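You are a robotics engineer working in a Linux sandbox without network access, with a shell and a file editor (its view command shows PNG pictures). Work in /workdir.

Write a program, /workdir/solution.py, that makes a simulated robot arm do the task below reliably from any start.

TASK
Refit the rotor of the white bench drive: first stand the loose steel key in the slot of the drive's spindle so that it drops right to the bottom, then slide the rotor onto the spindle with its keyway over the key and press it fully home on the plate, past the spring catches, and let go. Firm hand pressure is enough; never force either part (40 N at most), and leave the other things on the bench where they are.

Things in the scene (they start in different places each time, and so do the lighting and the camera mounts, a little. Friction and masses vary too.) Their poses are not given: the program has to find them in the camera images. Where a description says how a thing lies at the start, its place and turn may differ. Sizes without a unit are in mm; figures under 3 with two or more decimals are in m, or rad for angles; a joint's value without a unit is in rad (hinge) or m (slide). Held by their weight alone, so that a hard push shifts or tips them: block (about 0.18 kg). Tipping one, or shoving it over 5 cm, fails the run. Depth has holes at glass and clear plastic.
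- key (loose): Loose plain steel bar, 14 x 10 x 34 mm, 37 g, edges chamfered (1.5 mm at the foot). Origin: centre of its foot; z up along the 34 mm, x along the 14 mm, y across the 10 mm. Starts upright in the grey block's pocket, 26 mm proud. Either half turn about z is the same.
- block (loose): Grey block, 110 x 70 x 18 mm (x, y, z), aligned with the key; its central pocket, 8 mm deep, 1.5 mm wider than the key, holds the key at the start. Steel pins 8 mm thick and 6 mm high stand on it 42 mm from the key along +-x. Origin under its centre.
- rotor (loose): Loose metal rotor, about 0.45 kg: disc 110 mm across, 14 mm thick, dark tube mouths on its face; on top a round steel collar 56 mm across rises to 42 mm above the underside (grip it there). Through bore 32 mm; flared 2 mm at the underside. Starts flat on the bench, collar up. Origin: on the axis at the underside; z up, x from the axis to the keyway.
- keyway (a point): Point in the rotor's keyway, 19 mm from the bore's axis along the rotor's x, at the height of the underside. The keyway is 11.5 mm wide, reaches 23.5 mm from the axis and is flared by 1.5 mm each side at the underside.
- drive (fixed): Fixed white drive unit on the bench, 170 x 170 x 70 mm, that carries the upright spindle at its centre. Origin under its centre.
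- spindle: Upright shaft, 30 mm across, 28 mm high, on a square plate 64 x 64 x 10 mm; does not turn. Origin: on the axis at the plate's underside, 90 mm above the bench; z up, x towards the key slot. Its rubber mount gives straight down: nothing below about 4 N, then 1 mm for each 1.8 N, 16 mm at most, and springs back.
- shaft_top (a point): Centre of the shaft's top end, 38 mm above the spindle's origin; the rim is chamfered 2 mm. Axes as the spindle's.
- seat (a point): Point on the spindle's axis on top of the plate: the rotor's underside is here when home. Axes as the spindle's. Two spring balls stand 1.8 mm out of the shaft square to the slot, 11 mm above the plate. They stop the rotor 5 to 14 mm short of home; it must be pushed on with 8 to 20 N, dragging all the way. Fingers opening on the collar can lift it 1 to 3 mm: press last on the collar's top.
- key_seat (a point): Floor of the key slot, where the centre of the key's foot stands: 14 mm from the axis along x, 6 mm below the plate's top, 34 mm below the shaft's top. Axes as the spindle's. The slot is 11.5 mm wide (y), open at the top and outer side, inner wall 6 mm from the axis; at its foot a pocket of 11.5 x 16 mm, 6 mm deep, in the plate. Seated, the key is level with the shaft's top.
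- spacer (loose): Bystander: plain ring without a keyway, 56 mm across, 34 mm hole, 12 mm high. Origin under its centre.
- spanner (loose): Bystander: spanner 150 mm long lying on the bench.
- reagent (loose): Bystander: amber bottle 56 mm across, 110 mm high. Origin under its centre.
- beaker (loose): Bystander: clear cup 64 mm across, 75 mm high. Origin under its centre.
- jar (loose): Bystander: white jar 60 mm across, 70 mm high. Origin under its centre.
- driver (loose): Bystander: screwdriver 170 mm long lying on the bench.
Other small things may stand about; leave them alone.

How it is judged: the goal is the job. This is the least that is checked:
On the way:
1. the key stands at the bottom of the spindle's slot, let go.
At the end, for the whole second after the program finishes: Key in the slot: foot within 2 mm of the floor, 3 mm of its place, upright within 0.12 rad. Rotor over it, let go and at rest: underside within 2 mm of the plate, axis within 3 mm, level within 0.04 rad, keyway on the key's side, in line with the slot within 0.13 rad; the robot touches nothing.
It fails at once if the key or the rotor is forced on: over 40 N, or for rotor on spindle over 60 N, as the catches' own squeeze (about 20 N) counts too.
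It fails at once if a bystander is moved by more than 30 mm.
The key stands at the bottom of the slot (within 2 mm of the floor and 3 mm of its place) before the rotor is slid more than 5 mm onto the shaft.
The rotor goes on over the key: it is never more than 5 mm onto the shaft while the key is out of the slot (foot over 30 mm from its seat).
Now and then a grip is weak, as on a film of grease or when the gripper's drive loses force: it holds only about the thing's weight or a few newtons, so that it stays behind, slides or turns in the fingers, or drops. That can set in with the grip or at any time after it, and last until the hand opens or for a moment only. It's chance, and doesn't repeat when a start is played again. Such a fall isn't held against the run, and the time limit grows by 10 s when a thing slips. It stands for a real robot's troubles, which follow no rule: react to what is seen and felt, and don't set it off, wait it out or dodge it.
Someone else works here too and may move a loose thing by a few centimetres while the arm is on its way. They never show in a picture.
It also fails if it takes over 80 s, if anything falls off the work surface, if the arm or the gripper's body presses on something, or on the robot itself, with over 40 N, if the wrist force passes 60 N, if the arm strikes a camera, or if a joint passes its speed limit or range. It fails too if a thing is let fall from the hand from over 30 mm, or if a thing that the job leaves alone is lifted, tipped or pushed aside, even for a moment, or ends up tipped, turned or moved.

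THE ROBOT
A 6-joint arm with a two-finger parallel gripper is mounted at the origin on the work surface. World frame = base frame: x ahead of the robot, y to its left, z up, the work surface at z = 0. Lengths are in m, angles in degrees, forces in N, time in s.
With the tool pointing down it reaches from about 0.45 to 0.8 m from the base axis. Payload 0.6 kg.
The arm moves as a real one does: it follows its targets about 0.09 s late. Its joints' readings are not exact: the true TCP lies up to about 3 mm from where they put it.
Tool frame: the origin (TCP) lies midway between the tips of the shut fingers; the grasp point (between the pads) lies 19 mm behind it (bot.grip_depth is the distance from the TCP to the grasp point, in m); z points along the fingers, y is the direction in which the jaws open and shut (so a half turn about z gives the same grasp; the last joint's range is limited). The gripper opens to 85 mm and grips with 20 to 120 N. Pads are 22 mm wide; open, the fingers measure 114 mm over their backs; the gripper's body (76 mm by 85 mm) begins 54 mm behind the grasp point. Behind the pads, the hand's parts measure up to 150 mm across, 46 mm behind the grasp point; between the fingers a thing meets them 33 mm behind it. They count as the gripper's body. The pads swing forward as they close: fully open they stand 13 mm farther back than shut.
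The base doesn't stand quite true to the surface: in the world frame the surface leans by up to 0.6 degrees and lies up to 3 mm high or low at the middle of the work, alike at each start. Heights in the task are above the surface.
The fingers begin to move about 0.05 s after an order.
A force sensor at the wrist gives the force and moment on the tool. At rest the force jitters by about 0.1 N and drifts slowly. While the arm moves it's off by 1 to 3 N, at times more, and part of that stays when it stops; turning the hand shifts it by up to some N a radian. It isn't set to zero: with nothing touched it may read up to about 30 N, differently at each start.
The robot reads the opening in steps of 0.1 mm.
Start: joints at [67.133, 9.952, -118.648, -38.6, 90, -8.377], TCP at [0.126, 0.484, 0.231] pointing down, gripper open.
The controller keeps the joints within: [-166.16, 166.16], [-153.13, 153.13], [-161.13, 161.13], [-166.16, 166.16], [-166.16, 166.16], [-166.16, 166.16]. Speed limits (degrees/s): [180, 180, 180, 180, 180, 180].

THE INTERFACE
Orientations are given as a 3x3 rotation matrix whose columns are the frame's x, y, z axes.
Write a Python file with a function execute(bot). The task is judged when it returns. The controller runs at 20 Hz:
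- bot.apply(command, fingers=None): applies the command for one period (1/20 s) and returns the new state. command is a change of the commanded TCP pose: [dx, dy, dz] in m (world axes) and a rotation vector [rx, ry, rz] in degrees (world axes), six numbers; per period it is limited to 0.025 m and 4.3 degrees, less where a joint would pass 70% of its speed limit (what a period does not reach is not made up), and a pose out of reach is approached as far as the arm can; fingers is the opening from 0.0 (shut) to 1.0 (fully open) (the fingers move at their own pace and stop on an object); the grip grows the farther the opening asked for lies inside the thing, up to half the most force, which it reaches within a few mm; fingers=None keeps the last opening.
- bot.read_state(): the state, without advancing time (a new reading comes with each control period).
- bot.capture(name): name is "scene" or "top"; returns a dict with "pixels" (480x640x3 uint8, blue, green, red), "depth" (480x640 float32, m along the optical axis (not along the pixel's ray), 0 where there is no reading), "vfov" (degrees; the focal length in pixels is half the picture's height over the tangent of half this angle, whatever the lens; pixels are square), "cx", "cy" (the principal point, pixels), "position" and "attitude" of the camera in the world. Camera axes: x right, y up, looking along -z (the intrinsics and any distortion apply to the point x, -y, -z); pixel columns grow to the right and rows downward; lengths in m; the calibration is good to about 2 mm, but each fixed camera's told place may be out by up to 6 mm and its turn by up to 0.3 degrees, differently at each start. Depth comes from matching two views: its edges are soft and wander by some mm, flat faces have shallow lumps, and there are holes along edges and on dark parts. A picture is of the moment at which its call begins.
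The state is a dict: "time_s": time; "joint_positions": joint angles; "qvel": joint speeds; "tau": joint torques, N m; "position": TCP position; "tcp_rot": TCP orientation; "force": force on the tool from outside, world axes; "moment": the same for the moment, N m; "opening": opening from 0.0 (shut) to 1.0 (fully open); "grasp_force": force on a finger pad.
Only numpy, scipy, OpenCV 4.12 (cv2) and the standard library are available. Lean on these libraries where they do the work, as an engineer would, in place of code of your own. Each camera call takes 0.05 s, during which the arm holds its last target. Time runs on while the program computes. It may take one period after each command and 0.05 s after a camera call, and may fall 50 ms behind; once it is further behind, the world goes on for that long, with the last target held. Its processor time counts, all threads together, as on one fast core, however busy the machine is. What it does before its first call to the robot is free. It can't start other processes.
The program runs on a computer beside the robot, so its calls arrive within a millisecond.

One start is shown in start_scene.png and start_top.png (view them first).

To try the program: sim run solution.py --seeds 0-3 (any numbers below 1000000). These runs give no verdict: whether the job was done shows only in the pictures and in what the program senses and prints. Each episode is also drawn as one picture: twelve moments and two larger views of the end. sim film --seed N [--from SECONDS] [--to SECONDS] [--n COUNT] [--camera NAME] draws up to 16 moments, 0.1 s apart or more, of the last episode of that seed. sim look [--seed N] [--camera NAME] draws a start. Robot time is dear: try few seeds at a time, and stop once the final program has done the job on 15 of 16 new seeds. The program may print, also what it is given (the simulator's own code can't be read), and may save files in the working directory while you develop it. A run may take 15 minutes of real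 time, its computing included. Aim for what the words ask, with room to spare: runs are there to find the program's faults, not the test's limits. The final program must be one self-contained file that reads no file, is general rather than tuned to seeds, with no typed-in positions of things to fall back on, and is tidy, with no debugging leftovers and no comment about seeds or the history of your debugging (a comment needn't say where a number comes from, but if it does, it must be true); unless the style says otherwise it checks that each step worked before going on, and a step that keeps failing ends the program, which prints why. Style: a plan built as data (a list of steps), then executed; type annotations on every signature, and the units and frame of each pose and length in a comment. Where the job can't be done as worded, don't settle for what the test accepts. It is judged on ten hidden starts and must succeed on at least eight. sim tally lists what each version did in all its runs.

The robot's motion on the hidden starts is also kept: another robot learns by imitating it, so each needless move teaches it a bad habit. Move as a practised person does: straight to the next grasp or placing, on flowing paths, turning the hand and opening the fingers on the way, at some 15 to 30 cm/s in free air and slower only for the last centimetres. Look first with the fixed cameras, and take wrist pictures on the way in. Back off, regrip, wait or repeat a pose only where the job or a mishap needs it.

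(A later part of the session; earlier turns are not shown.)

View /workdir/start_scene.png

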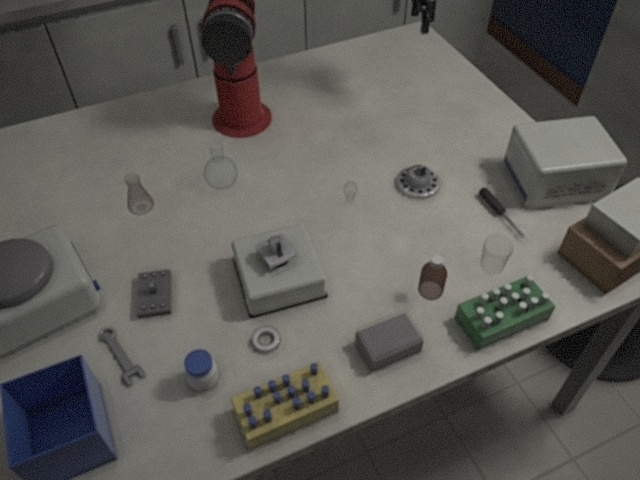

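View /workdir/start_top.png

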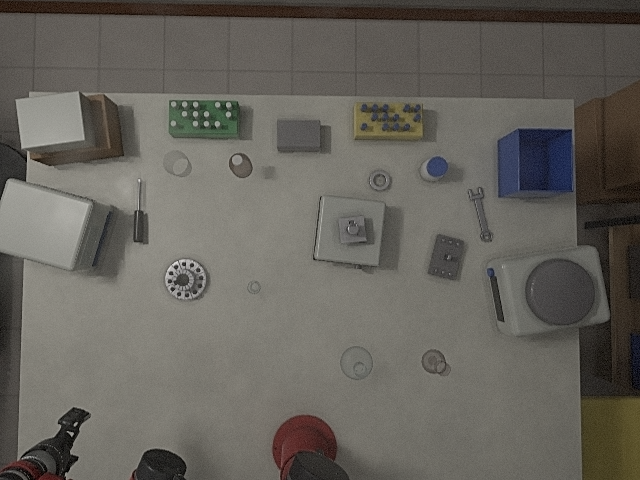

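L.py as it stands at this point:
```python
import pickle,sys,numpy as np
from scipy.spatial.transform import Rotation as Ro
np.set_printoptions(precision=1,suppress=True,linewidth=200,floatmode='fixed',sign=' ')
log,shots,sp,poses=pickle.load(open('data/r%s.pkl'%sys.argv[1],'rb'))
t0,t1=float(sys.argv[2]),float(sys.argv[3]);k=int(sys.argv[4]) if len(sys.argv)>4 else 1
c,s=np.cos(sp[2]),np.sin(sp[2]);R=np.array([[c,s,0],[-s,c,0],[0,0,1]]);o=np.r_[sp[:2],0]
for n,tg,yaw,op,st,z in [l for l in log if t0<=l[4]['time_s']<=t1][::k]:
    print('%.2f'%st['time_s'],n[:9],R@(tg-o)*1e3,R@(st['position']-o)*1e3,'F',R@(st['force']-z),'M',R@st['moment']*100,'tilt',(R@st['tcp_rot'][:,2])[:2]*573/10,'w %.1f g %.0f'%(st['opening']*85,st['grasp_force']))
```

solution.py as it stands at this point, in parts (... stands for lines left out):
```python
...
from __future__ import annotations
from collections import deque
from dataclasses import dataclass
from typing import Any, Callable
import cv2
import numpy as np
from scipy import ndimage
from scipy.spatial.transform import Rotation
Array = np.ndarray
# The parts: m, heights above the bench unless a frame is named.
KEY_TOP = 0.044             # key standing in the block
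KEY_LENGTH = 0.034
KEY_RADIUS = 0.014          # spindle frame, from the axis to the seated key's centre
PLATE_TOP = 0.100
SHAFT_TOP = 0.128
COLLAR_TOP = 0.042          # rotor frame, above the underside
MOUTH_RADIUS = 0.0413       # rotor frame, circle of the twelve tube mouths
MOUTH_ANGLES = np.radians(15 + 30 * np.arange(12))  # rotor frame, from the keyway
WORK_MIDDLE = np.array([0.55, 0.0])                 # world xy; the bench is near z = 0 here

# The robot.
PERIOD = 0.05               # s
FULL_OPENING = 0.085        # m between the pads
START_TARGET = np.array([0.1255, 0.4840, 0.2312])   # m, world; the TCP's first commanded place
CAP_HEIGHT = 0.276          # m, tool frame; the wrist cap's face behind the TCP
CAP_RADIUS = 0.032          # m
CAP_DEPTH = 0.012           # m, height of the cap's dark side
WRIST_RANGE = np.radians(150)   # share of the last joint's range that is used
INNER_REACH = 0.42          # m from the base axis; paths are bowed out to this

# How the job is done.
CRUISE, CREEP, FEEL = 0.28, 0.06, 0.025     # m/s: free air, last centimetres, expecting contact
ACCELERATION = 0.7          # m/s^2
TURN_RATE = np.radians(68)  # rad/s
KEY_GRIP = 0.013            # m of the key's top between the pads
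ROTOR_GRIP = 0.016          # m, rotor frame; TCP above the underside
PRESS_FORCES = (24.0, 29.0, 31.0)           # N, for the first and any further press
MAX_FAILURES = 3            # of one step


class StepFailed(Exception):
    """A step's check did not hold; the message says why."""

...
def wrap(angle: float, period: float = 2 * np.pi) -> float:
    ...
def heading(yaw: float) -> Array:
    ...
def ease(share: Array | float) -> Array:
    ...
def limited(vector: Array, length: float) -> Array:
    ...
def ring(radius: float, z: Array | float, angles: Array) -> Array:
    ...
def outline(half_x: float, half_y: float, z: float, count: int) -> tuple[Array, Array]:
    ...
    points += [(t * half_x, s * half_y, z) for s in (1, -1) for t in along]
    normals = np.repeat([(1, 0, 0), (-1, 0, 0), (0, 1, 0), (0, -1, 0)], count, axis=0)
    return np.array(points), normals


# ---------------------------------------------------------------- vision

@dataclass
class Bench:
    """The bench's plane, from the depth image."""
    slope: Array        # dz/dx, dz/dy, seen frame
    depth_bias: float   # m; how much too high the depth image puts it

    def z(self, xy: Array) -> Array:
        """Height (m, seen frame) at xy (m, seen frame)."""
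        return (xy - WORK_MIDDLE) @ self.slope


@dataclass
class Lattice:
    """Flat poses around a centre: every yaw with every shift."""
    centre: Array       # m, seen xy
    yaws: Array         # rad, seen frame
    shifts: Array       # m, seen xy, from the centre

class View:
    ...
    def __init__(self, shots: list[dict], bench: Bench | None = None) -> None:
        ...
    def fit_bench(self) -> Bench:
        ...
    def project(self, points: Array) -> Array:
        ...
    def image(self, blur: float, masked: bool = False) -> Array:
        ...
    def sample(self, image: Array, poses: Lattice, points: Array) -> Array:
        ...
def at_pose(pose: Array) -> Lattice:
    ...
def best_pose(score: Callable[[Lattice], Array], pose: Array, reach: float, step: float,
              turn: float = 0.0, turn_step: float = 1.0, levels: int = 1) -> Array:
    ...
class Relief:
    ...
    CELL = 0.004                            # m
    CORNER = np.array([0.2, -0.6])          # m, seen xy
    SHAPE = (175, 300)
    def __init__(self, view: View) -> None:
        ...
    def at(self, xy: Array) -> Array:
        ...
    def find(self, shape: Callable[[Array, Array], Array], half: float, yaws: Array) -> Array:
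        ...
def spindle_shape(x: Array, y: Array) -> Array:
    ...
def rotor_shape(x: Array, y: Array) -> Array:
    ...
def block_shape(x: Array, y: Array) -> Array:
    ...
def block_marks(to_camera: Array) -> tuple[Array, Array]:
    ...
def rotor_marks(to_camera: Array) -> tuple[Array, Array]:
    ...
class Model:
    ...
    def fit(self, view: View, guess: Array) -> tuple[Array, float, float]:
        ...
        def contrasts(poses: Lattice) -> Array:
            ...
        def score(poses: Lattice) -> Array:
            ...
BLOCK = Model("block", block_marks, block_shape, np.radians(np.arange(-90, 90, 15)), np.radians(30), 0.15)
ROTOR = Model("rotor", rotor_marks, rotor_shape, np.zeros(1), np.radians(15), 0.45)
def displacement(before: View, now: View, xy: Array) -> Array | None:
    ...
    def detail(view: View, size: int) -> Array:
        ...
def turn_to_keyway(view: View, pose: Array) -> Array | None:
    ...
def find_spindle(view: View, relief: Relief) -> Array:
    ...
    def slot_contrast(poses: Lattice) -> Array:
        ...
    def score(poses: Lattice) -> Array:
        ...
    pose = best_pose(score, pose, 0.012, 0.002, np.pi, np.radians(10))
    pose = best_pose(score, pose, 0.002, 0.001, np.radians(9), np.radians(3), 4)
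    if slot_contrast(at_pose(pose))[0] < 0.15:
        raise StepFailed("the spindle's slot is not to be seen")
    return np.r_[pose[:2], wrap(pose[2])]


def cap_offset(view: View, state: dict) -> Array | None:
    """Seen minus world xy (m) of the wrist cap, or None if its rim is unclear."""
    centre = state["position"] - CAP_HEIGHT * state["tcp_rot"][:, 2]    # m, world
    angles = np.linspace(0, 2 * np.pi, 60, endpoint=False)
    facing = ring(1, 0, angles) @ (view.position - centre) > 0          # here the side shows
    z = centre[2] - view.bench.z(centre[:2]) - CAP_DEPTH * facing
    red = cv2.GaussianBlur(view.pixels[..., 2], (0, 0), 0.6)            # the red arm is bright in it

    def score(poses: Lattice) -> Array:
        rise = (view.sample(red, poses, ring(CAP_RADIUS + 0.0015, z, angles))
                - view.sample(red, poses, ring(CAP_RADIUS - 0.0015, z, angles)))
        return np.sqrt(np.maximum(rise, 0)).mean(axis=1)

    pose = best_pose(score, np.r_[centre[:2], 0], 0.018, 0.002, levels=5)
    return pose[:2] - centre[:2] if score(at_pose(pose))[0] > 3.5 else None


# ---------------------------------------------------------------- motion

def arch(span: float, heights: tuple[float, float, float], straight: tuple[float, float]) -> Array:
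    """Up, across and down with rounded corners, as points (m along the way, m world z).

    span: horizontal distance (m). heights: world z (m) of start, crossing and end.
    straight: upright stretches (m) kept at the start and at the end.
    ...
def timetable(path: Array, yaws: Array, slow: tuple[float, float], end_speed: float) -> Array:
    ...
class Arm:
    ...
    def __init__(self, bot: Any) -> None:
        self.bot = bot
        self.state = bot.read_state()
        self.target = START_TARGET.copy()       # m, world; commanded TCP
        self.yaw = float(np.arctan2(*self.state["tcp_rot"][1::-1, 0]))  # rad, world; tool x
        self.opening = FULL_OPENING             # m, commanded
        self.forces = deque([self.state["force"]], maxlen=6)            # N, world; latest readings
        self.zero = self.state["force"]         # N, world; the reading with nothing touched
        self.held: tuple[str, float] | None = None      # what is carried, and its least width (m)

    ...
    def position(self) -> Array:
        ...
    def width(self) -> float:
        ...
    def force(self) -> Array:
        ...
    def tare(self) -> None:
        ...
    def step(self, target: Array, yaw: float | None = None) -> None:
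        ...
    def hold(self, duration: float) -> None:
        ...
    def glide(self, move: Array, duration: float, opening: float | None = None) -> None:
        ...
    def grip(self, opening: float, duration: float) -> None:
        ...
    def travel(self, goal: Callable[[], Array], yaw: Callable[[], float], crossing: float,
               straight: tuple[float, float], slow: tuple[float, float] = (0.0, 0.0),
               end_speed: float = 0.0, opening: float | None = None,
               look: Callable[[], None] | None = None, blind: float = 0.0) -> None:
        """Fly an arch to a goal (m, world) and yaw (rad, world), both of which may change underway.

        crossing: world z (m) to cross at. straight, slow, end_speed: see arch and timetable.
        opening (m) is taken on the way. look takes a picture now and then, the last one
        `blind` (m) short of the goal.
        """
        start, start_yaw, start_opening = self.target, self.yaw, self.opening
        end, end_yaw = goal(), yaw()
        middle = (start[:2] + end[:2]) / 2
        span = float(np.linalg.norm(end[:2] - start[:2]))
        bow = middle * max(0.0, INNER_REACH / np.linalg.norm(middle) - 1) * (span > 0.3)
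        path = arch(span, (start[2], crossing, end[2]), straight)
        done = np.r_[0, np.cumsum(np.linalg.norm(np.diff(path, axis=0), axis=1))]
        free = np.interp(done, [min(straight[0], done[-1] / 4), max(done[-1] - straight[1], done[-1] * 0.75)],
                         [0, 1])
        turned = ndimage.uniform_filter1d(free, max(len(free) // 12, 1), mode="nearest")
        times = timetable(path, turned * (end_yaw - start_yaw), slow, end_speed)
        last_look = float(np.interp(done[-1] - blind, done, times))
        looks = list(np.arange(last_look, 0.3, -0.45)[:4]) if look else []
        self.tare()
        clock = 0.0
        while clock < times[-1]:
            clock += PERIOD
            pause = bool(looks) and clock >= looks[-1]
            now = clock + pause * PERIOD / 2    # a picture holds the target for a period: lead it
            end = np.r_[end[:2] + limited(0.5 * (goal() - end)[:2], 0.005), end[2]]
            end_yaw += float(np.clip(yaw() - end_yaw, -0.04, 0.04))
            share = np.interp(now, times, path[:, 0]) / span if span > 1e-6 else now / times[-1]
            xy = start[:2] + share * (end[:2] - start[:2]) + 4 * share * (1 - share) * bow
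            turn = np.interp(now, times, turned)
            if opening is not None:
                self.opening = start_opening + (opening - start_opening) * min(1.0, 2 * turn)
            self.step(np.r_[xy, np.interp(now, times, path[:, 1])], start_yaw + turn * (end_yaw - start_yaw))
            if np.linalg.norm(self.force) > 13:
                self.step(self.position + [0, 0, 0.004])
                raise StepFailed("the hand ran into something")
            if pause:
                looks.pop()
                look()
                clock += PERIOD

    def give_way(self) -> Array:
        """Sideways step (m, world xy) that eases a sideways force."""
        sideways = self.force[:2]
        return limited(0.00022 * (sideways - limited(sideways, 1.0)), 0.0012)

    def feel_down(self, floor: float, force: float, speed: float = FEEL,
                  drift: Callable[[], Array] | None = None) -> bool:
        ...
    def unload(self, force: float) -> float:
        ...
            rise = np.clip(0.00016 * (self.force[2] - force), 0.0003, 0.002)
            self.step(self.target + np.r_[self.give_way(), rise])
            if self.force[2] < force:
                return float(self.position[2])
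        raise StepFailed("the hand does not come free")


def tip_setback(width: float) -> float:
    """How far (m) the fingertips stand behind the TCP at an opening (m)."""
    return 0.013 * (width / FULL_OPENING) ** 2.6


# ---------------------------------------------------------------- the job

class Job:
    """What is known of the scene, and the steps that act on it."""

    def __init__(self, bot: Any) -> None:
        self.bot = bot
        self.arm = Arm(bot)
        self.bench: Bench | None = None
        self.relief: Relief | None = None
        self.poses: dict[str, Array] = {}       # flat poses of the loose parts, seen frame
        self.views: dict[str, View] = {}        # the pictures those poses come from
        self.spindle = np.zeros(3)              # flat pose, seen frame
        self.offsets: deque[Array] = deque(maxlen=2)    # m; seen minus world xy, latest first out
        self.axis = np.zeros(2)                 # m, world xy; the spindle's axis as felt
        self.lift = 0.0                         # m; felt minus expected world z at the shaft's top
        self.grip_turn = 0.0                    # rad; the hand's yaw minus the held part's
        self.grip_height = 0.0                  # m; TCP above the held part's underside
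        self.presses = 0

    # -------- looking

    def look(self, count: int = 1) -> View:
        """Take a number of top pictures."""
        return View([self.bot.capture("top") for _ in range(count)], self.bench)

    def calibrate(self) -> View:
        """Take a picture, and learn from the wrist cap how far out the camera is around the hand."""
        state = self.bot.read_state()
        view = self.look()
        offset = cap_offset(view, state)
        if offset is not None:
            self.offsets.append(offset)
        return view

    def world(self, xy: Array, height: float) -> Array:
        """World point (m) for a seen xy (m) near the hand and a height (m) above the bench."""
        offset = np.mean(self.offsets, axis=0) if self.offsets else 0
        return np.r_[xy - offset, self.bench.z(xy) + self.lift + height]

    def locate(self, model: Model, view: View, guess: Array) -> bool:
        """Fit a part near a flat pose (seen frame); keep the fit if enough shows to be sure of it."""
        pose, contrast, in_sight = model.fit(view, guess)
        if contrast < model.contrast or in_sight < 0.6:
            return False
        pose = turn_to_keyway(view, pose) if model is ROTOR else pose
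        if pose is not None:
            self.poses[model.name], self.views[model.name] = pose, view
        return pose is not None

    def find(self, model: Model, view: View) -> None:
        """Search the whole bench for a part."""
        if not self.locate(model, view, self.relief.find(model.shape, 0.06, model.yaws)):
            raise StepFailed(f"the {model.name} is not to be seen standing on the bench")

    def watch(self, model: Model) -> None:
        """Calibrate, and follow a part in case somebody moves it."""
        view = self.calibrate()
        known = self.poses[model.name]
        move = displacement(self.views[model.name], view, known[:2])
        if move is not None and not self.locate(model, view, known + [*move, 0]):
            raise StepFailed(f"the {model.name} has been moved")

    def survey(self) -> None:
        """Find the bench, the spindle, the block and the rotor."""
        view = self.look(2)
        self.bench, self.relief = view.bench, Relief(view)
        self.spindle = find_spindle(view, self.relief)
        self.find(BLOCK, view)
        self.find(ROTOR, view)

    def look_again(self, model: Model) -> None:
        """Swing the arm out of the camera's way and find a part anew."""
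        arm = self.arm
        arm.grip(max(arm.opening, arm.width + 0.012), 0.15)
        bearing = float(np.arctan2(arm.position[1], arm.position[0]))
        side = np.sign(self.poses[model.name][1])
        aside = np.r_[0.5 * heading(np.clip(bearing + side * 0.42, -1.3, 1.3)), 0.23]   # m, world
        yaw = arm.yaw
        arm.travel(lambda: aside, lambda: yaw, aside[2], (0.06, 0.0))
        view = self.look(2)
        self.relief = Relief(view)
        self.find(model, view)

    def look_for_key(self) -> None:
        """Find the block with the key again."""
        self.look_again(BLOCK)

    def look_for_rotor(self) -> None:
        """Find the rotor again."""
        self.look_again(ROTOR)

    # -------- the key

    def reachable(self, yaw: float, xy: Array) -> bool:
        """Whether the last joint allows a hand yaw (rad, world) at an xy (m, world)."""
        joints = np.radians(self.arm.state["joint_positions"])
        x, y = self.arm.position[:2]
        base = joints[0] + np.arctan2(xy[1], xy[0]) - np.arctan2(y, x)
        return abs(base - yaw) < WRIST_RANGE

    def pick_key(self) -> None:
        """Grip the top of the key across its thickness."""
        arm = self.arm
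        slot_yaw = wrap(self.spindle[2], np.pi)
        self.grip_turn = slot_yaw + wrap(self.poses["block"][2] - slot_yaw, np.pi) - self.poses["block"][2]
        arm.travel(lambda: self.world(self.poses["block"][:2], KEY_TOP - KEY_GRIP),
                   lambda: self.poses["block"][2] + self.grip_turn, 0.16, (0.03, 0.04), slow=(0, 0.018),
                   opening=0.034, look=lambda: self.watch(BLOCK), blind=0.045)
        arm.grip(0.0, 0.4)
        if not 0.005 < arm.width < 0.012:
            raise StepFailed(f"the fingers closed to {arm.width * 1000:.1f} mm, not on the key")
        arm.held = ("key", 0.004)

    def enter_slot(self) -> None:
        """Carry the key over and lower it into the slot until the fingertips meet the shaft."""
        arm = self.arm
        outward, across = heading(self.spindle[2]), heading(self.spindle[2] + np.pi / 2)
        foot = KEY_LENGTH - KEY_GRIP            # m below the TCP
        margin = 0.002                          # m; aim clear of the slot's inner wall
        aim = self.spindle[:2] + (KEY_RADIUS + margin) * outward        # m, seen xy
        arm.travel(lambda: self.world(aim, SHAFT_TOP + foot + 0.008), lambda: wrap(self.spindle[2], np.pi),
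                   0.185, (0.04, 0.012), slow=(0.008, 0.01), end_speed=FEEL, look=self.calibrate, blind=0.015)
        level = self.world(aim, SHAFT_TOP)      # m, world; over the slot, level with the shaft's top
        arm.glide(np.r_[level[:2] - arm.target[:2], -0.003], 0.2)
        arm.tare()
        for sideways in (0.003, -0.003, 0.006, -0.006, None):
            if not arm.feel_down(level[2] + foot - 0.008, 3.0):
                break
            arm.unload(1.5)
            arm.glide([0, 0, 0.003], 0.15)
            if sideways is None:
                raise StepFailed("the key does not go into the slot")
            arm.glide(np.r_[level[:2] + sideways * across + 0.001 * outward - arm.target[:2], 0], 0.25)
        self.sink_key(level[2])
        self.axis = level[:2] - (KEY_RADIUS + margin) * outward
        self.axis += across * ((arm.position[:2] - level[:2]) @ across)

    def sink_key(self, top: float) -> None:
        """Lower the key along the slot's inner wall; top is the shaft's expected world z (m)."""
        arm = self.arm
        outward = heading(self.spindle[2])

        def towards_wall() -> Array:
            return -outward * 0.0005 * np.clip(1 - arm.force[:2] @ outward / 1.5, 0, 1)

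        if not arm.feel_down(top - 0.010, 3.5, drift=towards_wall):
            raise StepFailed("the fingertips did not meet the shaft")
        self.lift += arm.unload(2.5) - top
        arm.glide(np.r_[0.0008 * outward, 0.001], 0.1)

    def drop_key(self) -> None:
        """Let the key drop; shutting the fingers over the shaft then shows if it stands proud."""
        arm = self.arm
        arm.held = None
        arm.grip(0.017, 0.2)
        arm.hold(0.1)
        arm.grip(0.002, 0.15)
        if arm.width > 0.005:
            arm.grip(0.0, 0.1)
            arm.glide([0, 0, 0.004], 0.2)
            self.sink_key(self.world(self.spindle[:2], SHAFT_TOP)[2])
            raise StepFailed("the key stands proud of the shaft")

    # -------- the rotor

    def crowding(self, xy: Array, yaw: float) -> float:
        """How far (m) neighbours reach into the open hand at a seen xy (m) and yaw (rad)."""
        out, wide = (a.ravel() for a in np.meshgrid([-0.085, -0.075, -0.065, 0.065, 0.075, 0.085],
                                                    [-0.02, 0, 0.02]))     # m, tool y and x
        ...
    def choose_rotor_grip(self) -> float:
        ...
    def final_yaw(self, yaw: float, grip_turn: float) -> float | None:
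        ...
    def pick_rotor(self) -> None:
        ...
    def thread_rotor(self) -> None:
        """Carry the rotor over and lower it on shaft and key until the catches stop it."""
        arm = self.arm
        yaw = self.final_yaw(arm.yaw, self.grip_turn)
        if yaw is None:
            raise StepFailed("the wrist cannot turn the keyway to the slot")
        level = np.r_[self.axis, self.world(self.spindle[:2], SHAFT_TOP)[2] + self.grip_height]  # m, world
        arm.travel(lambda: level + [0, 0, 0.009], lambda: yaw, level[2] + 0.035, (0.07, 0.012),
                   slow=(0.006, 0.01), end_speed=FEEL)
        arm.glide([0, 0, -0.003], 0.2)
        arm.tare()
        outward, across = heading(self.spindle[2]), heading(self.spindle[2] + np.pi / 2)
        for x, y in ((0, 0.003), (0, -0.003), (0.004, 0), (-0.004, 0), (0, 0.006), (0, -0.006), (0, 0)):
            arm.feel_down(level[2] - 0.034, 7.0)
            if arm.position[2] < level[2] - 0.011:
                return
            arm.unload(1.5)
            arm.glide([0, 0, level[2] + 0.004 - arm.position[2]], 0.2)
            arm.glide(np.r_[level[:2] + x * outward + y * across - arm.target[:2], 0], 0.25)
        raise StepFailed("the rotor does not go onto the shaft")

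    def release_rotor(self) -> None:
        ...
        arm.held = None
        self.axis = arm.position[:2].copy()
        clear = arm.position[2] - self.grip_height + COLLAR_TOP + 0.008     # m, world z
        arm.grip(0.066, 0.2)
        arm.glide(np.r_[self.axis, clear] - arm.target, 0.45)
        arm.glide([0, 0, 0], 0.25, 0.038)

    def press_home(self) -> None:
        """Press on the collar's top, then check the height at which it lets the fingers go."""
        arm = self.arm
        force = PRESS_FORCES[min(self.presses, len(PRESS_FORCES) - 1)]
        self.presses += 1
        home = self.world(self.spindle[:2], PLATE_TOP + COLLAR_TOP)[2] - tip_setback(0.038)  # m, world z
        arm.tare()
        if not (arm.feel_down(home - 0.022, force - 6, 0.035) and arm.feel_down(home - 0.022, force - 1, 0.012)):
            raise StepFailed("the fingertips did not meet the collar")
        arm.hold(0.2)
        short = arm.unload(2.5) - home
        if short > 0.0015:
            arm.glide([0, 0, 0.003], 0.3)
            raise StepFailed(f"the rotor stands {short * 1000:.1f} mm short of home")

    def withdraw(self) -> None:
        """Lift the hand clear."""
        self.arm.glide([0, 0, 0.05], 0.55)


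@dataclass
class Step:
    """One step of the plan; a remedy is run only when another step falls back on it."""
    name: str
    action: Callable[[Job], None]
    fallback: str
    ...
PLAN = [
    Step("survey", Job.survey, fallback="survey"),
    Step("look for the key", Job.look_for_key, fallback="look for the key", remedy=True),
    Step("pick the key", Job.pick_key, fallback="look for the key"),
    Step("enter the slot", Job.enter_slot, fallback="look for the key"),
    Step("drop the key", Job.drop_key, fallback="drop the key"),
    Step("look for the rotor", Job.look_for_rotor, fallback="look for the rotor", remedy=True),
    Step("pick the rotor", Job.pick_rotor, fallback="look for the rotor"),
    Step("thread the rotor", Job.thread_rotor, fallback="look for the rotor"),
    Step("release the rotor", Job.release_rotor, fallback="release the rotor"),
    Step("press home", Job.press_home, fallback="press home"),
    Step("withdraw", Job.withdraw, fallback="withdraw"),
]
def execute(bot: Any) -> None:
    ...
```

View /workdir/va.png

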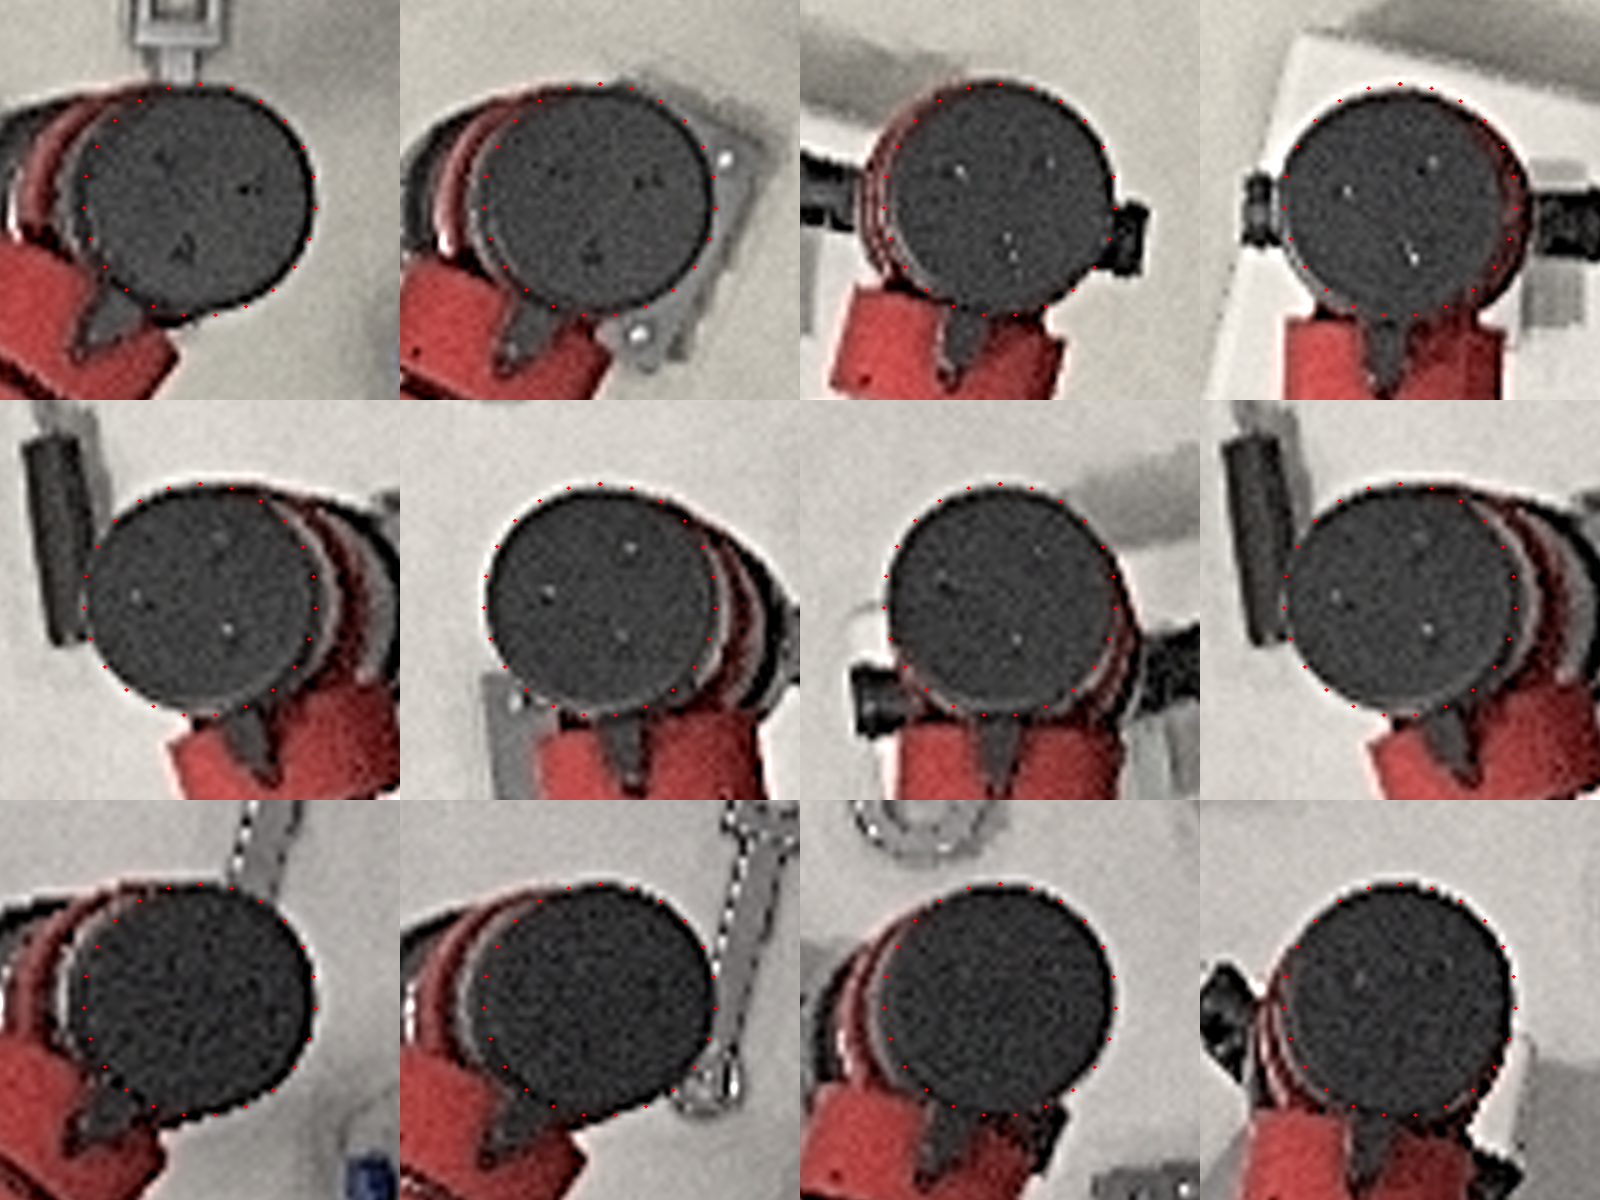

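```bash
cd /workdir; cat > cap2.py <<'E'
import solution as S, pickle,glob,numpy as np,cv2,sys
from solution import *
np.set_printoptions(precision=1,suppress=True,linewidth=200)
def edges(view,state,o,H=.276):
    centre = state["position"] - H * state["tcp_rot"][:, 2]
    a=np.linspace(0,2*np.pi,72,endpoint=False);r=np.arange(.026,.0401,.00025)
    z=centre[2]-view.bench.z(centre[:2]+o)
    pts=np.concatenate([ring(q,z,a)[:,None] for q in r],1).reshape(-1,3)
    px=view.pixels;im=cv2.GaussianBlur(2*px[...,2]-px[...,1],(0,0),.7)
    prof=view.sample(im,at_pose(np.r_[centre[:2]+o,0]),pts).reshape(len(a),-1)
    g=ndimage.gaussian_filter1d(prof,2.5,axis=1,order=1,mode='nearest')*4
    pk=(g[:,1:-1]>g[:,:-2])&(g[:,1:-1]>=g[:,2:])&(g[:,1:-1]>6)
    ok=pk.any(1);i=pk.argmax(1)+1
    slope=(view.position-centre)[:2]/(view.position-centre)[2]
    return a[ok],r[i][ok],g[np.arange(len(a)),i][ok],slope,prof
if __name__=='__main__':
  rows=[]
  for t in('11879','27882','40534'):
    log,shots,sp,poses=pickle.load(open('data/r%s.pkl'%t,'rb'));v0=S.View([shots[0][2]]);row=[]
    for n,st,c in [shots[i] for i in(2,3,5,7,8,9,10,11)]:
        v=S.View([c],v0.bench);o=S.cap_offset(v,st);a,r,g,sl,prof=edges(v,st,o)
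        im=cv2.resize(np.clip(prof*1.5,0,255).astype('u1'),(57*4,72*5),interpolation=cv2.INTER_NEAREST);im=cv2.cvtColor(im,8)
        for x,y in zip(a,r):cv2.circle(im,(int((y-.026)/.00025*4+2),int(x/2/np.pi*360+2)),2,(0,0,255),-1)
        cv2.line(im,(98,0),(98,360),(0,255,0));cv2.circle(im,(8,int(np.degrees(np.arctan2(sl[1],sl[0]))%360)),6,(255,0,0),-1);cv2.putText(im,'%.2f'%np.hypot(*sl),(10,20),0,.6,(255,255,0));row.append(im)
    rows.append(np.hstack(row))
  cv2.imwrite('va.png',np.vstack(rows))
E
python3 cap2.py
```

View /workdir/va.png

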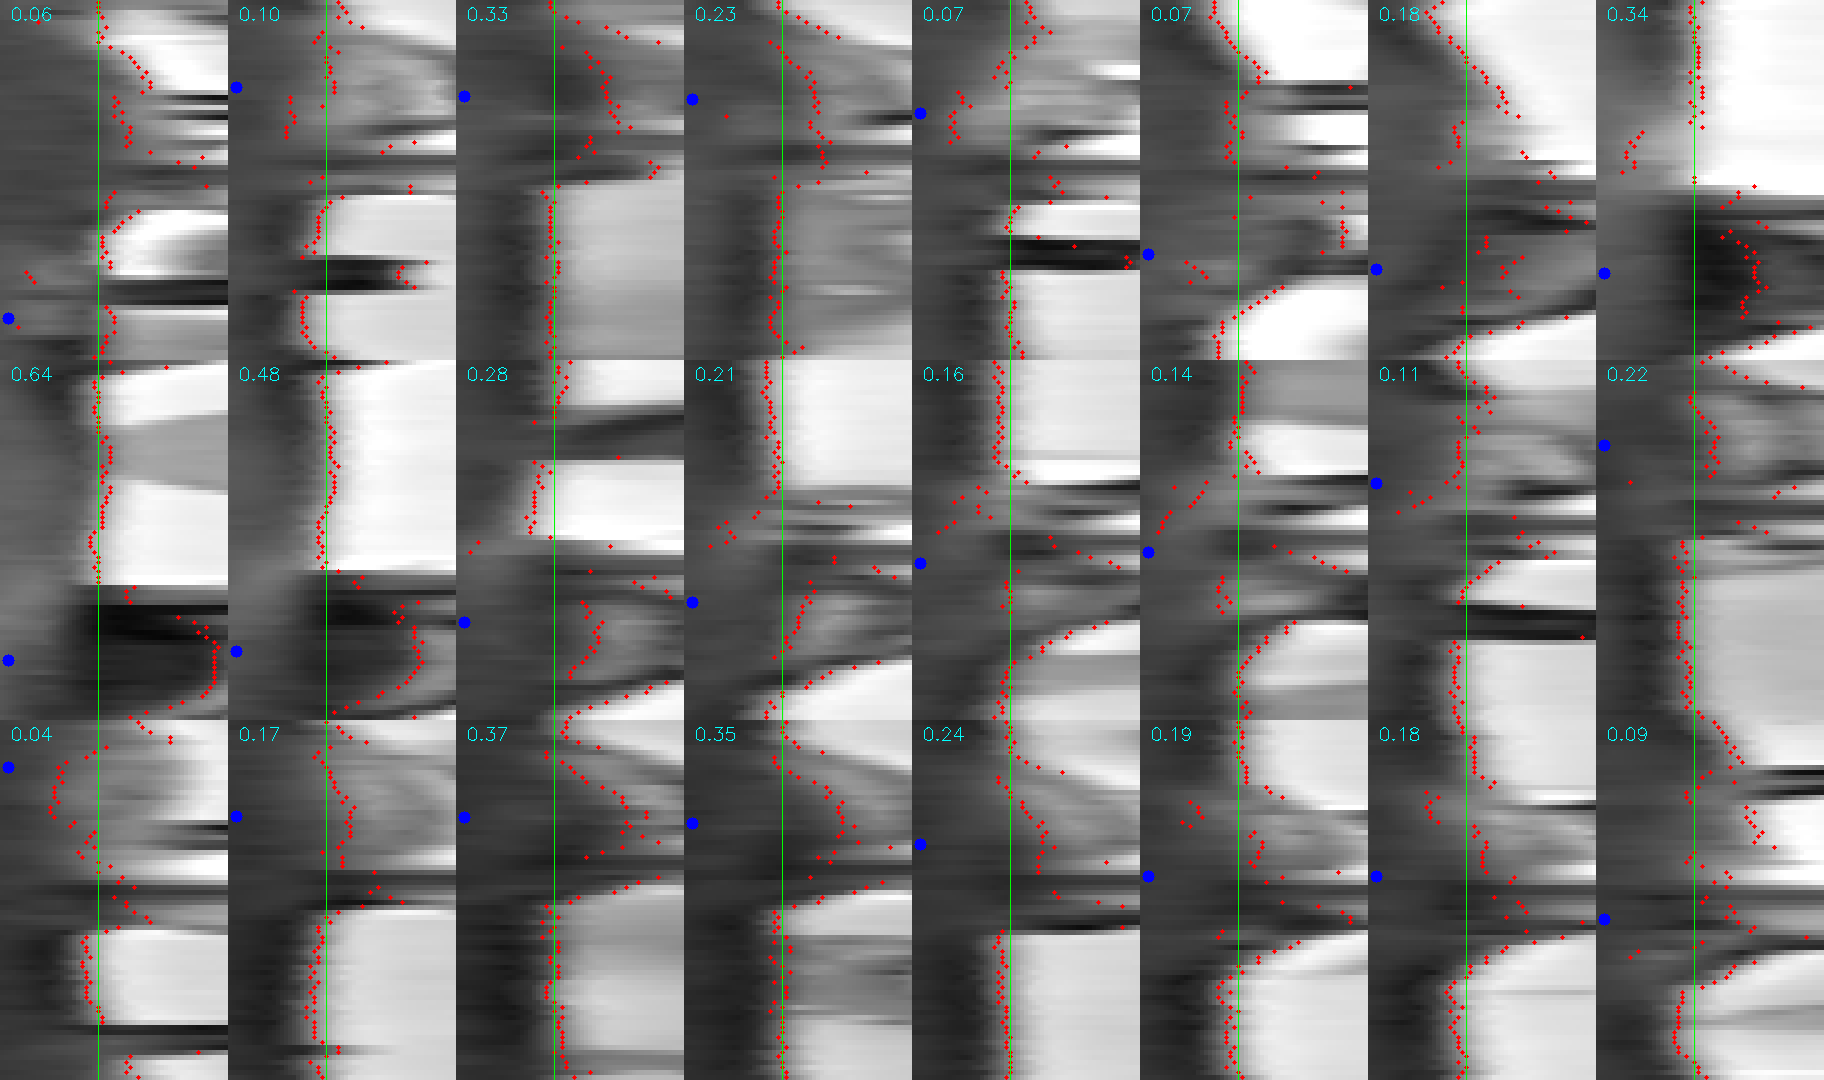

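```bash
cd /workdir; cat > p.py <<'E'
s=open('solution.py').read()
def between(a,b,new):
    global s
    i=s.index(a);j=s.index(b,i);s=s[:i]+new+s[j:]
def rep(a,b):
    global s
    assert s.count(a)==1,(a,s.count(a));s=s.replace(a,b)
between('def cap_offset','# ---------------------------------------------------------------- motion','''class Calibration:
    """The top camera's error against the arm, learnt from sightings of the wrist cap."""
    SPREAD = np.array([0.006, 0.006, 0.004, 0.003])     # expected error: x, y, z (m), yaw (rad)
    NOISE = 0.0006                                      # m, of one sighting

    def __init__(self, camera: Array) -> None:
        self.camera = camera                            # m, seen frame
        self.normal = np.diag(self.SPREAD ** -2.0)
        self.sums = np.zeros(4)

    def terms(self, point: Array) -> Array:
        """How each error shifts the seen xy of a point (m, seen frame); 2 x 4."""
        x, y, z = point - self.camera
        return np.array([[1, 0, x / z, -y], [0, 1, y / z, x]])

    def offset(self, point: Array, raised: float = 0.0) -> Array:
        """Seen minus world xy (m) of a point (m, seen frame) that is `raised` (m) above its z."""
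        return self.terms(point) @ (np.linalg.solve(self.normal, self.sums) - [0, 0, raised, 0])

    def sight(self, view: View, state: dict) -> None:
        """Fit the cap's far rim, which stands clear of the wrist when seen at a slant."""
        centre = state["position"] - CAP_HEIGHT * state["tcp_rot"][:, 2]    # m, world
        away = centre - self.camera
        if np.hypot(*away[:2]) < 0.19 * -away[2]:
            return
        angles = np.arctan2(away[1], away[0]) + np.radians(np.linspace(-85, 85, 40))
        z = centre[2] - view.bench.z(centre[:2])
        red = cv2.GaussianBlur(view.pixels[..., 2], (0, 0), 0.6)            # the arm is bright in it

        def score(poses: Lattice) -> Array:
            rise = (view.sample(red, poses, ring(CAP_RADIUS + 0.0015, z, angles))
                    - view.sample(red, poses, ring(CAP_RADIUS - 0.0015, z, angles)))
            return np.sqrt(np.maximum(rise, 0)).mean(axis=1)

        pose = best_pose(score, np.r_[centre[:2], 0], 0.018, 0.002, levels=5)
        if score(at_pose(pose))[0] > 4.5:
            terms = self.terms(centre) / self.NOISE
            self.normal += terms.T @ terms
            self.sums += terms.T @ (pose[:2] - centre[:2]) / self.NOISE


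''')
rep('CAP_RADIUS = 0.032          # m\nCAP_DEPTH = 0.012           # m, height of the cap\'s dark side\n','CAP_RADIUS = 0.0317         # m\n')
rep("the wrist cap's face behind","the wrist cap's rim behind")
rep('ACCELERATION = 0.7 ','ACCELERATION = 0.6 ')
rep('KEY_GRIP = 0.013 ','KEY_GRIP = 0.009 ')
rep('(24.0, 29.0, 31.0)','(21.0, 25.0, 26.0)')
rep('''MOUTH_RADIUS =''','''MOUNT_PRELOAD = 4.0         # N that the spindle's mount takes before it gives
MOUNT_RATE = 1800.0         # N/m beyond that
ROTOR_WEIGHT = 4.4          # N
MOUTH_RADIUS =''')
rep('''        self.held: tuple''','''        self.free = self.target                 # m, world; last target while sinking without load
        self.held: tuple''')
between('        self.tare()\n        clock = 0.0','    def give_way','''        self.tare()
        clock, rate = 0.0, 1.0      # s along the timetable, and how fast that runs
        while clock < times[-1]:
            behind = (goal() - end)[:2]
            late = clock > last_look and np.linalg.norm(behind) > 0.004     # the goal has jumped
            rate = float(np.clip(0.0 if late else 1.0, rate - 0.4, rate + 0.2))
            clock += rate * PERIOD
            pause = bool(looks) and clock >= looks[-1]
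            now = clock + pause * PERIOD / 2    # a picture holds the target for a period: lead it
            end = end + np.r_[limited(0.4 * behind, 0.006), 0]
            end_yaw += float(np.clip(yaw() - end_yaw, -0.04, 0.04))
            share = np.interp(now, times, path[:, 0]) / span if span > 1e-6 else now / times[-1]
            xy = start[:2] + share * (end[:2] - start[:2]) + 4 * share * (1 - share) * bow
            turn = np.interp(now, times, turned)
            if opening is not None:
                self.opening = start_opening + (opening - start_opening) * min(1.0, 2 * turn)
            self.step(np.r_[xy, np.interp(now, times, path[:, 1])],
                      start_yaw + turn * (end_yaw - start_yaw))
            if np.linalg.norm(self.force) > 13:
                self.step(self.position + [0, 0, 0.004])
                raise StepFailed("the hand ran into something")
            if pause:
                looks.pop()
                look()
                clock += PERIOD

''')
between('    def give_way','def tip_setback','''    def give_way(self, slack: float = 1.0) -> Array:
        """Step (m, world xy) that eases a sideways force beyond a slack (N)."""
        sideways = self.force[:2]
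        return limited(0.00022 * (sideways - limited(sideways, slack)), 0.0012)

    def feel_down(self, floor: float, force: float, speed: float = FEEL) -> bool:
        """Sink at a speed (m/s), giving way sideways, until a force (N) pushes back.

        Returns False if the TCP reaches the floor (m, world z) first.
        """
        while self.position[2] > floor and self.target[2] > floor - 0.02:
            if self.force[2] < 1.5:
                self.free = self.target
            self.step(self.target + np.r_[self.give_way(), -speed * PERIOD])
            if self.force[2] > force:
                return True
        return False

    def rise(self, z: float, duration: float) -> None:
        """Rise to a world z (m) in a time (s), undoing the sideways give as the load comes off."""
        start, count = self.target, round(duration / PERIOD)
        for share in ease(np.arange(1, count + 1) / count):
            height = start[2] + share * (z - start[2])
            undone = min(1.0, (height - start[2]) / max(min(self.free[2], z) - start[2], 0.001))
            self.step(np.r_[start[:2] + undone * (self.free - start)[:2], height])

    def feel_along(self, direction: Array, reach: float, force: float) -> bool:
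        """Slide along a unit direction (world xy), at most a reach (m), until a force (N) resists."""
        for _ in range(round(reach / 0.0005)):
            sideways = self.give_way(0.6)
            sideways += (0.0005 - sideways @ direction) * direction
            self.step(self.target + np.r_[sideways, 0])
            if -self.force[:2] @ direction > force:
                return True
        return False

    def relax(self) -> None:
        """Give way until next to no sideways force is left."""
        for _ in range(10):
            if np.linalg.norm(self.force[:2]) < 0.8:
                return
            self.step(self.target + np.r_[limited(self.give_way(0.4), 0.0003), 0])


def mount_sag(load: float) -> float:
    """How far (m) the spindle sinks under a load (N)."""
    return float(np.clip((load - MOUNT_PRELOAD) / MOUNT_RATE, 0, 0.016))


''')
between('        self.offsets: deque','        self.axis =','        self.calibration: Calibration | None = None\n')
between('        offset = cap_offset(view, state)','    def find(self, model','''        self.calibration.sight(view, state)
        return view

    def world(self, xy: Array, height: float) -> Array:
        """World point (m) for a seen xy (m) at a height (m) above the bench."""
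        point = np.r_[xy, self.bench.z(xy) + height]
        return point + np.r_[-self.calibration.offset(point, self.lift), self.lift]

    def locate(self, model: Model, view: View, guess: Array, tracking: bool = False) -> bool:
        """Fit a part near a flat pose (seen frame); keep the fit if enough shows to be sure of it.

        When tracking, a part that has hardly turned may be half hidden, keyway and all.
        """
        pose, contrast, in_sight = model.fit(view, guess)
        unturned = tracking and abs(pose[2] - guess[2]) < np.radians(6)
        if contrast < model.contrast or in_sight < (0.3 if unturned else 0.6):
            return False
        keyed = turn_to_keyway(view, pose) if model is ROTOR else pose
        if keyed is None and not unturned:
            return False
        self.poses[model.name] = pose if keyed is None else keyed
        self.views[model.name] = view
        return True

''')
rep('known + [*move, 0]):','known + [*move, 0], tracking=True):')
rep('''        self.spindle = find_spindle''','''        self.calibration = Calibration(view.position)
        self.spindle = find_spindle''')
between('    def enter_slot','    # -------- the rotor','''    def enter_slot(self) -> None:
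        """Carry the key over and lower it into the slot until the fingertips meet the shaft."""
        arm = self.arm
        outward, across = heading(self.spindle[2]), heading(self.spindle[2] + np.pi / 2)
        foot = KEY_LENGTH - KEY_GRIP            # m below the TCP
        aim = self.spindle[:2] + (KEY_RADIUS + 0.002) * outward     # m, seen xy; off the inner wall
        arm.travel(lambda: self.world(aim, SHAFT_TOP + foot + 0.008), lambda: wrap(self.spindle[2], np.pi),
                   0.185, (0.04, 0.012), slow=(0.008, 0.01), end_speed=FEEL, look=self.calibrate, blind=0.07)
        level = self.world(aim, SHAFT_TOP)      # m, world; over the slot, level with the shaft's top
        arm.glide(np.r_[level[:2] - arm.target[:2], -0.004], 0.2)
        arm.tare()
        for sideways in (0.003, -0.003, 0.006, -0.006, None):
            if not arm.feel_down(level[2] + foot - 0.009, 4.0):
                break
            arm.rise(level[2] + foot + 0.004, 0.3)
            if sideways is None:
                raise StepFailed("the key does not go into the slot")
            arm.glide(np.r_[level[:2] + sideways * across + 0.001 * outward - arm.target[:2], 0], 0.25)
        self.sink_key()
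        self.axis = self.world(self.spindle[:2], SHAFT_TOP)[:2]
        self.axis += across * ((arm.position[:2] - self.axis) @ across)

    def sink_key(self) -> None:
        """Feel for the shaft's top and the slot's inner wall; hang the key just clear of both."""
        arm = self.arm
        outward = heading(self.spindle[2])
        expected = self.world(self.spindle[:2], SHAFT_TOP)[2]       # m, world z
        if not (arm.feel_down(expected + 0.006, 4.0) or arm.feel_down(expected - 0.008, 3.0, 0.015)):
            raise StepFailed("the fingertips did not meet the shaft")
        top = arm.position[2] + mount_sag(arm.force[2])             # m, world z
        self.lift += top - expected
        arm.rise(top + 0.002, 0.2)
        if not arm.feel_along(-outward, 0.009, 1.5):
            raise StepFailed("the key did not meet the slot's inner wall")
        arm.glide(np.r_[outward * ((arm.position - arm.target)[:2] @ outward + 0.0008), 0], 0.15)
        arm.relax()

    def drop_key(self) -> None:
        """Let the key drop; shutting the fingers over the shaft then shows if it stands proud."""
        arm = self.arm
        arm.held = None
        arm.grip(0.015, 0.3)
        arm.grip(0.002, 0.15)
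        if arm.width > 0.005:
            arm.grip(0.0, 0.1)
            arm.glide([0, 0, 0.003], 0.2)
            arm.feel_along(-heading(self.spindle[2]), 0.009, 1.5)
            arm.relax()
            raise StepFailed("the key stands proud of the shaft")

''')
rep('''            arm.unload(1.5)
            arm.glide([0, 0, level[2] + 0.004 - arm.position[2]], 0.2)
''','''            arm.rise(level[2] + 0.004, 0.35)
''')
between('    def press_home','@dataclass\nclass Step','''    def press_home(self) -> None:
        """Press on the collar's top, and check its height allowing for the mount's give."""
        arm = self.arm
        force = PRESS_FORCES[min(self.presses, len(PRESS_FORCES) - 1)]
        self.presses += 1
        home = self.world(self.spindle[:2], PLATE_TOP + COLLAR_TOP)[2] - tip_setback(arm.opening)  # m
        arm.tare()
        if not (arm.feel_down(home - 0.022, force - 6, 0.035) and arm.feel_down(home - 0.022, force - 1, 0.015)):
            raise StepFailed("the fingertips did not meet the collar")
        arm.hold(0.2)
        short = arm.position[2] + mount_sag(arm.force[2] + ROTOR_WEIGHT) - home
        if short > 0.0018:
            arm.rise(home + short + 0.003, 0.6)
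            raise StepFailed(f"the rotor stands {short * 1000:.1f} mm short of home")

    def withdraw(self) -> None:
        """Let the mount spring back and lift the hand clear."""
        self.arm.rise(self.world(self.spindle[:2], PLATE_TOP + COLLAR_TOP + 0.04)[2], 1.0)


''')
open('solution.py','w').write(s)
d=open('devtail.txt').read()
d=d.replace("(np.array(j.offsets)*1e3).round(1).tolist()","(np.linalg.solve(j.calibration.normal,j.calibration.sums)*1e3).round(1)")
i=d.index('    ou=Arm.unload');j=d.index('    try: _exec')
d=d[:i]+'''    os_=Job.sink_key
    def sk(j):
        a=j.arm;ax=j.world(j.spindle[:2],SHAFT_TOP)[:2];ex,ey=heading(j.spindle[2]),heading(j.spindle[2]+np.pi/2)
        os_(j);rel=lambda:np.array([(a.position[:2]-ax)@ex-KEY_RADIUS,(a.position[:2]-ax)@ey])*1e3
        print('      key hangs at',rel().round(1))
        if PROBE:
            t=a.target;ys=[]
            for sg in(1,-1):
                a.feel_along(sg*ey,.005,1.5);ys.append(rel()[1]);a.glide(t-a.target,.2)
            a.glide(np.r_[ey*(np.mean(ys)-rel()[1])/1e3,0],.2);a.relax();print('      walls',np.round(ys,1),'centre %.1f'%np.mean(ys))
    Job.sink_key=sk
    oms=mount_sag
    def ms(l):
        r=oms(l);j=B.job
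        if B.name=='press home': print('      short %.1f at %.1f N'%(1e3*(j.arm.position[2]+r-j.world(j.spindle[:2],.142)[2]+tip_setback(.038)),l))
        return r
    globals()['mount_sag']=ms
'''+d[j:]
d=d.replace('import pickle as _pk','import pickle as _pk\nPROBE=True')
open('devtail.txt','w').write(d)
E
python3 p.py; cat > t2.py <<'E'
import solution as S, pickle,glob,numpy as np,sys
np.set_printoptions(precision=1,suppress=True,linewidth=200)
for t in sys.argv[1:]:
    log,shots,sp,poses=pickle.load(open('data/r%s.pkl'%t,'rb'));v0=S.View([shots[0][2]]);C=S.Calibration(v0.position);obs=[]
    for n,st,c in shots[2:-2]:
        v=S.View([c],v0.bench);c1=S.Calibration(v0.position);c1.sight(v,st);C.sight(v,st)
        if c1.sums.any(): obs.append((n,st['position']-.276*st['tcp_rot'][:,2],c1.sums[:2]*c1.NOISE**2))
    print(t,np.linalg.solve(C.normal,C.sums)*1e3,'at spindle',C.offset(np.r_[sp[:2],.128])*1e3)
    for n,p,o in obs: print('  ',n,p*1e3,o*1e3,(o-C.offset(p))*1e3)
E
python3 t2.py 11879 27882 40534
```

```text
11879 [ 3.6  1.8  0.1 -2. ] at spindle [3.7 1.8]
   pick the key [ 504.6 -208.   438.2] [3.1 1.8] [-0.1 -0. ]
   pick the key [ 516.1 -292.   367.9] [3.1 1.9] [0.1 0.1]
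   enter the slot [ 515.9 -280.1  409.4] [3.  1.9] [-0.1  0.1]
   enter the slot [ 509.9 -178.6  461.7] [3.2 1.5] [-0.  -0.3]
   pick the rotor [465.5 266.8 432.4] [4.2 1.6] [ 0.1 -0.2]
   pick the rotor [455.5 344.4 369.1] [4.4 2. ] [0.1 0.2]
27882 [-6.5  6.4  3.9  0.7] at spindle [-6.8  6.3]
   pick the key [212.4 430.  490.2] [-6.   4.5] [-0.5  0.4]
   pick the key [320.5 361.7 469.4] [-6.1  4.8] [-0.1  0.2]
   pick the key [426.9 295.1 444.4] [-6.3  5. ] [ 0.2 -0. ]
   pick the key [496.7 251.1 366.2] [-7.1  5.1] [-0.4 -0.3]
   enter the slot [502.2 240.3 409. ] [-6.9  4.6] [-0.1 -0.8]
   enter the slot [541.1 154.8 461.6] [-6.4  5.4] [ 0.6 -0.4]
   pick the rotor [ 448.3 -177.3  432.7] [-6.1  7.5] [0.1 0.2]
   pick the rotor [ 409.7 -241.4  368.4] [-6.   8.1] [0.1 0.7]
40534 [ 2.5  0.3 -4.1 -1.6] at spindle [ 2.9 -0.1]
   pick the key [ 512.2 -238.4  435.7] [2.4 0.1] [0.1 1.1]
   pick the key [ 519.5 -313.6  361.2] [ 2.4 -1.4] [ 0.2 -0.1]
   enter the slot [ 519.9 -312.5  356. ] [ 2.4 -0.9] [0.2 0.4]
   enter the slot [ 540.2 -255.   448.8] [ 2.1 -1.7] [-0.3 -0.6]
   enter the slot [ 582.9 -137.6  462.2] [ 2.6 -1.8] [-0.2 -1.1]
   enter the slot [617.5 -41.3 451.1] [ 3.5 -0.8] [ 0.4 -0.6]
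   pick the rotor [419.7 203.8 369.2] [2.6 1.6] [0.1 0.4]
   look for the rotor [321.2 380.5 506.6] [2.4 1.9] [ 0.1 -0.7]
   look for the rotor [320.9 381.8 506.4] [2.4 2.1] [ 0.1 -0.4]
   pick the rotor [339.  353.6 494.8] [2.1 2.7] [-0.2  0.4]
   pick the rotor [398.6 252.7 456.6] [2.1 2.4] [-0.4  0.7]
   pick the rotor [436.4 190.9 366.5] [2.5 1.6] [-0.1  0.4]
```

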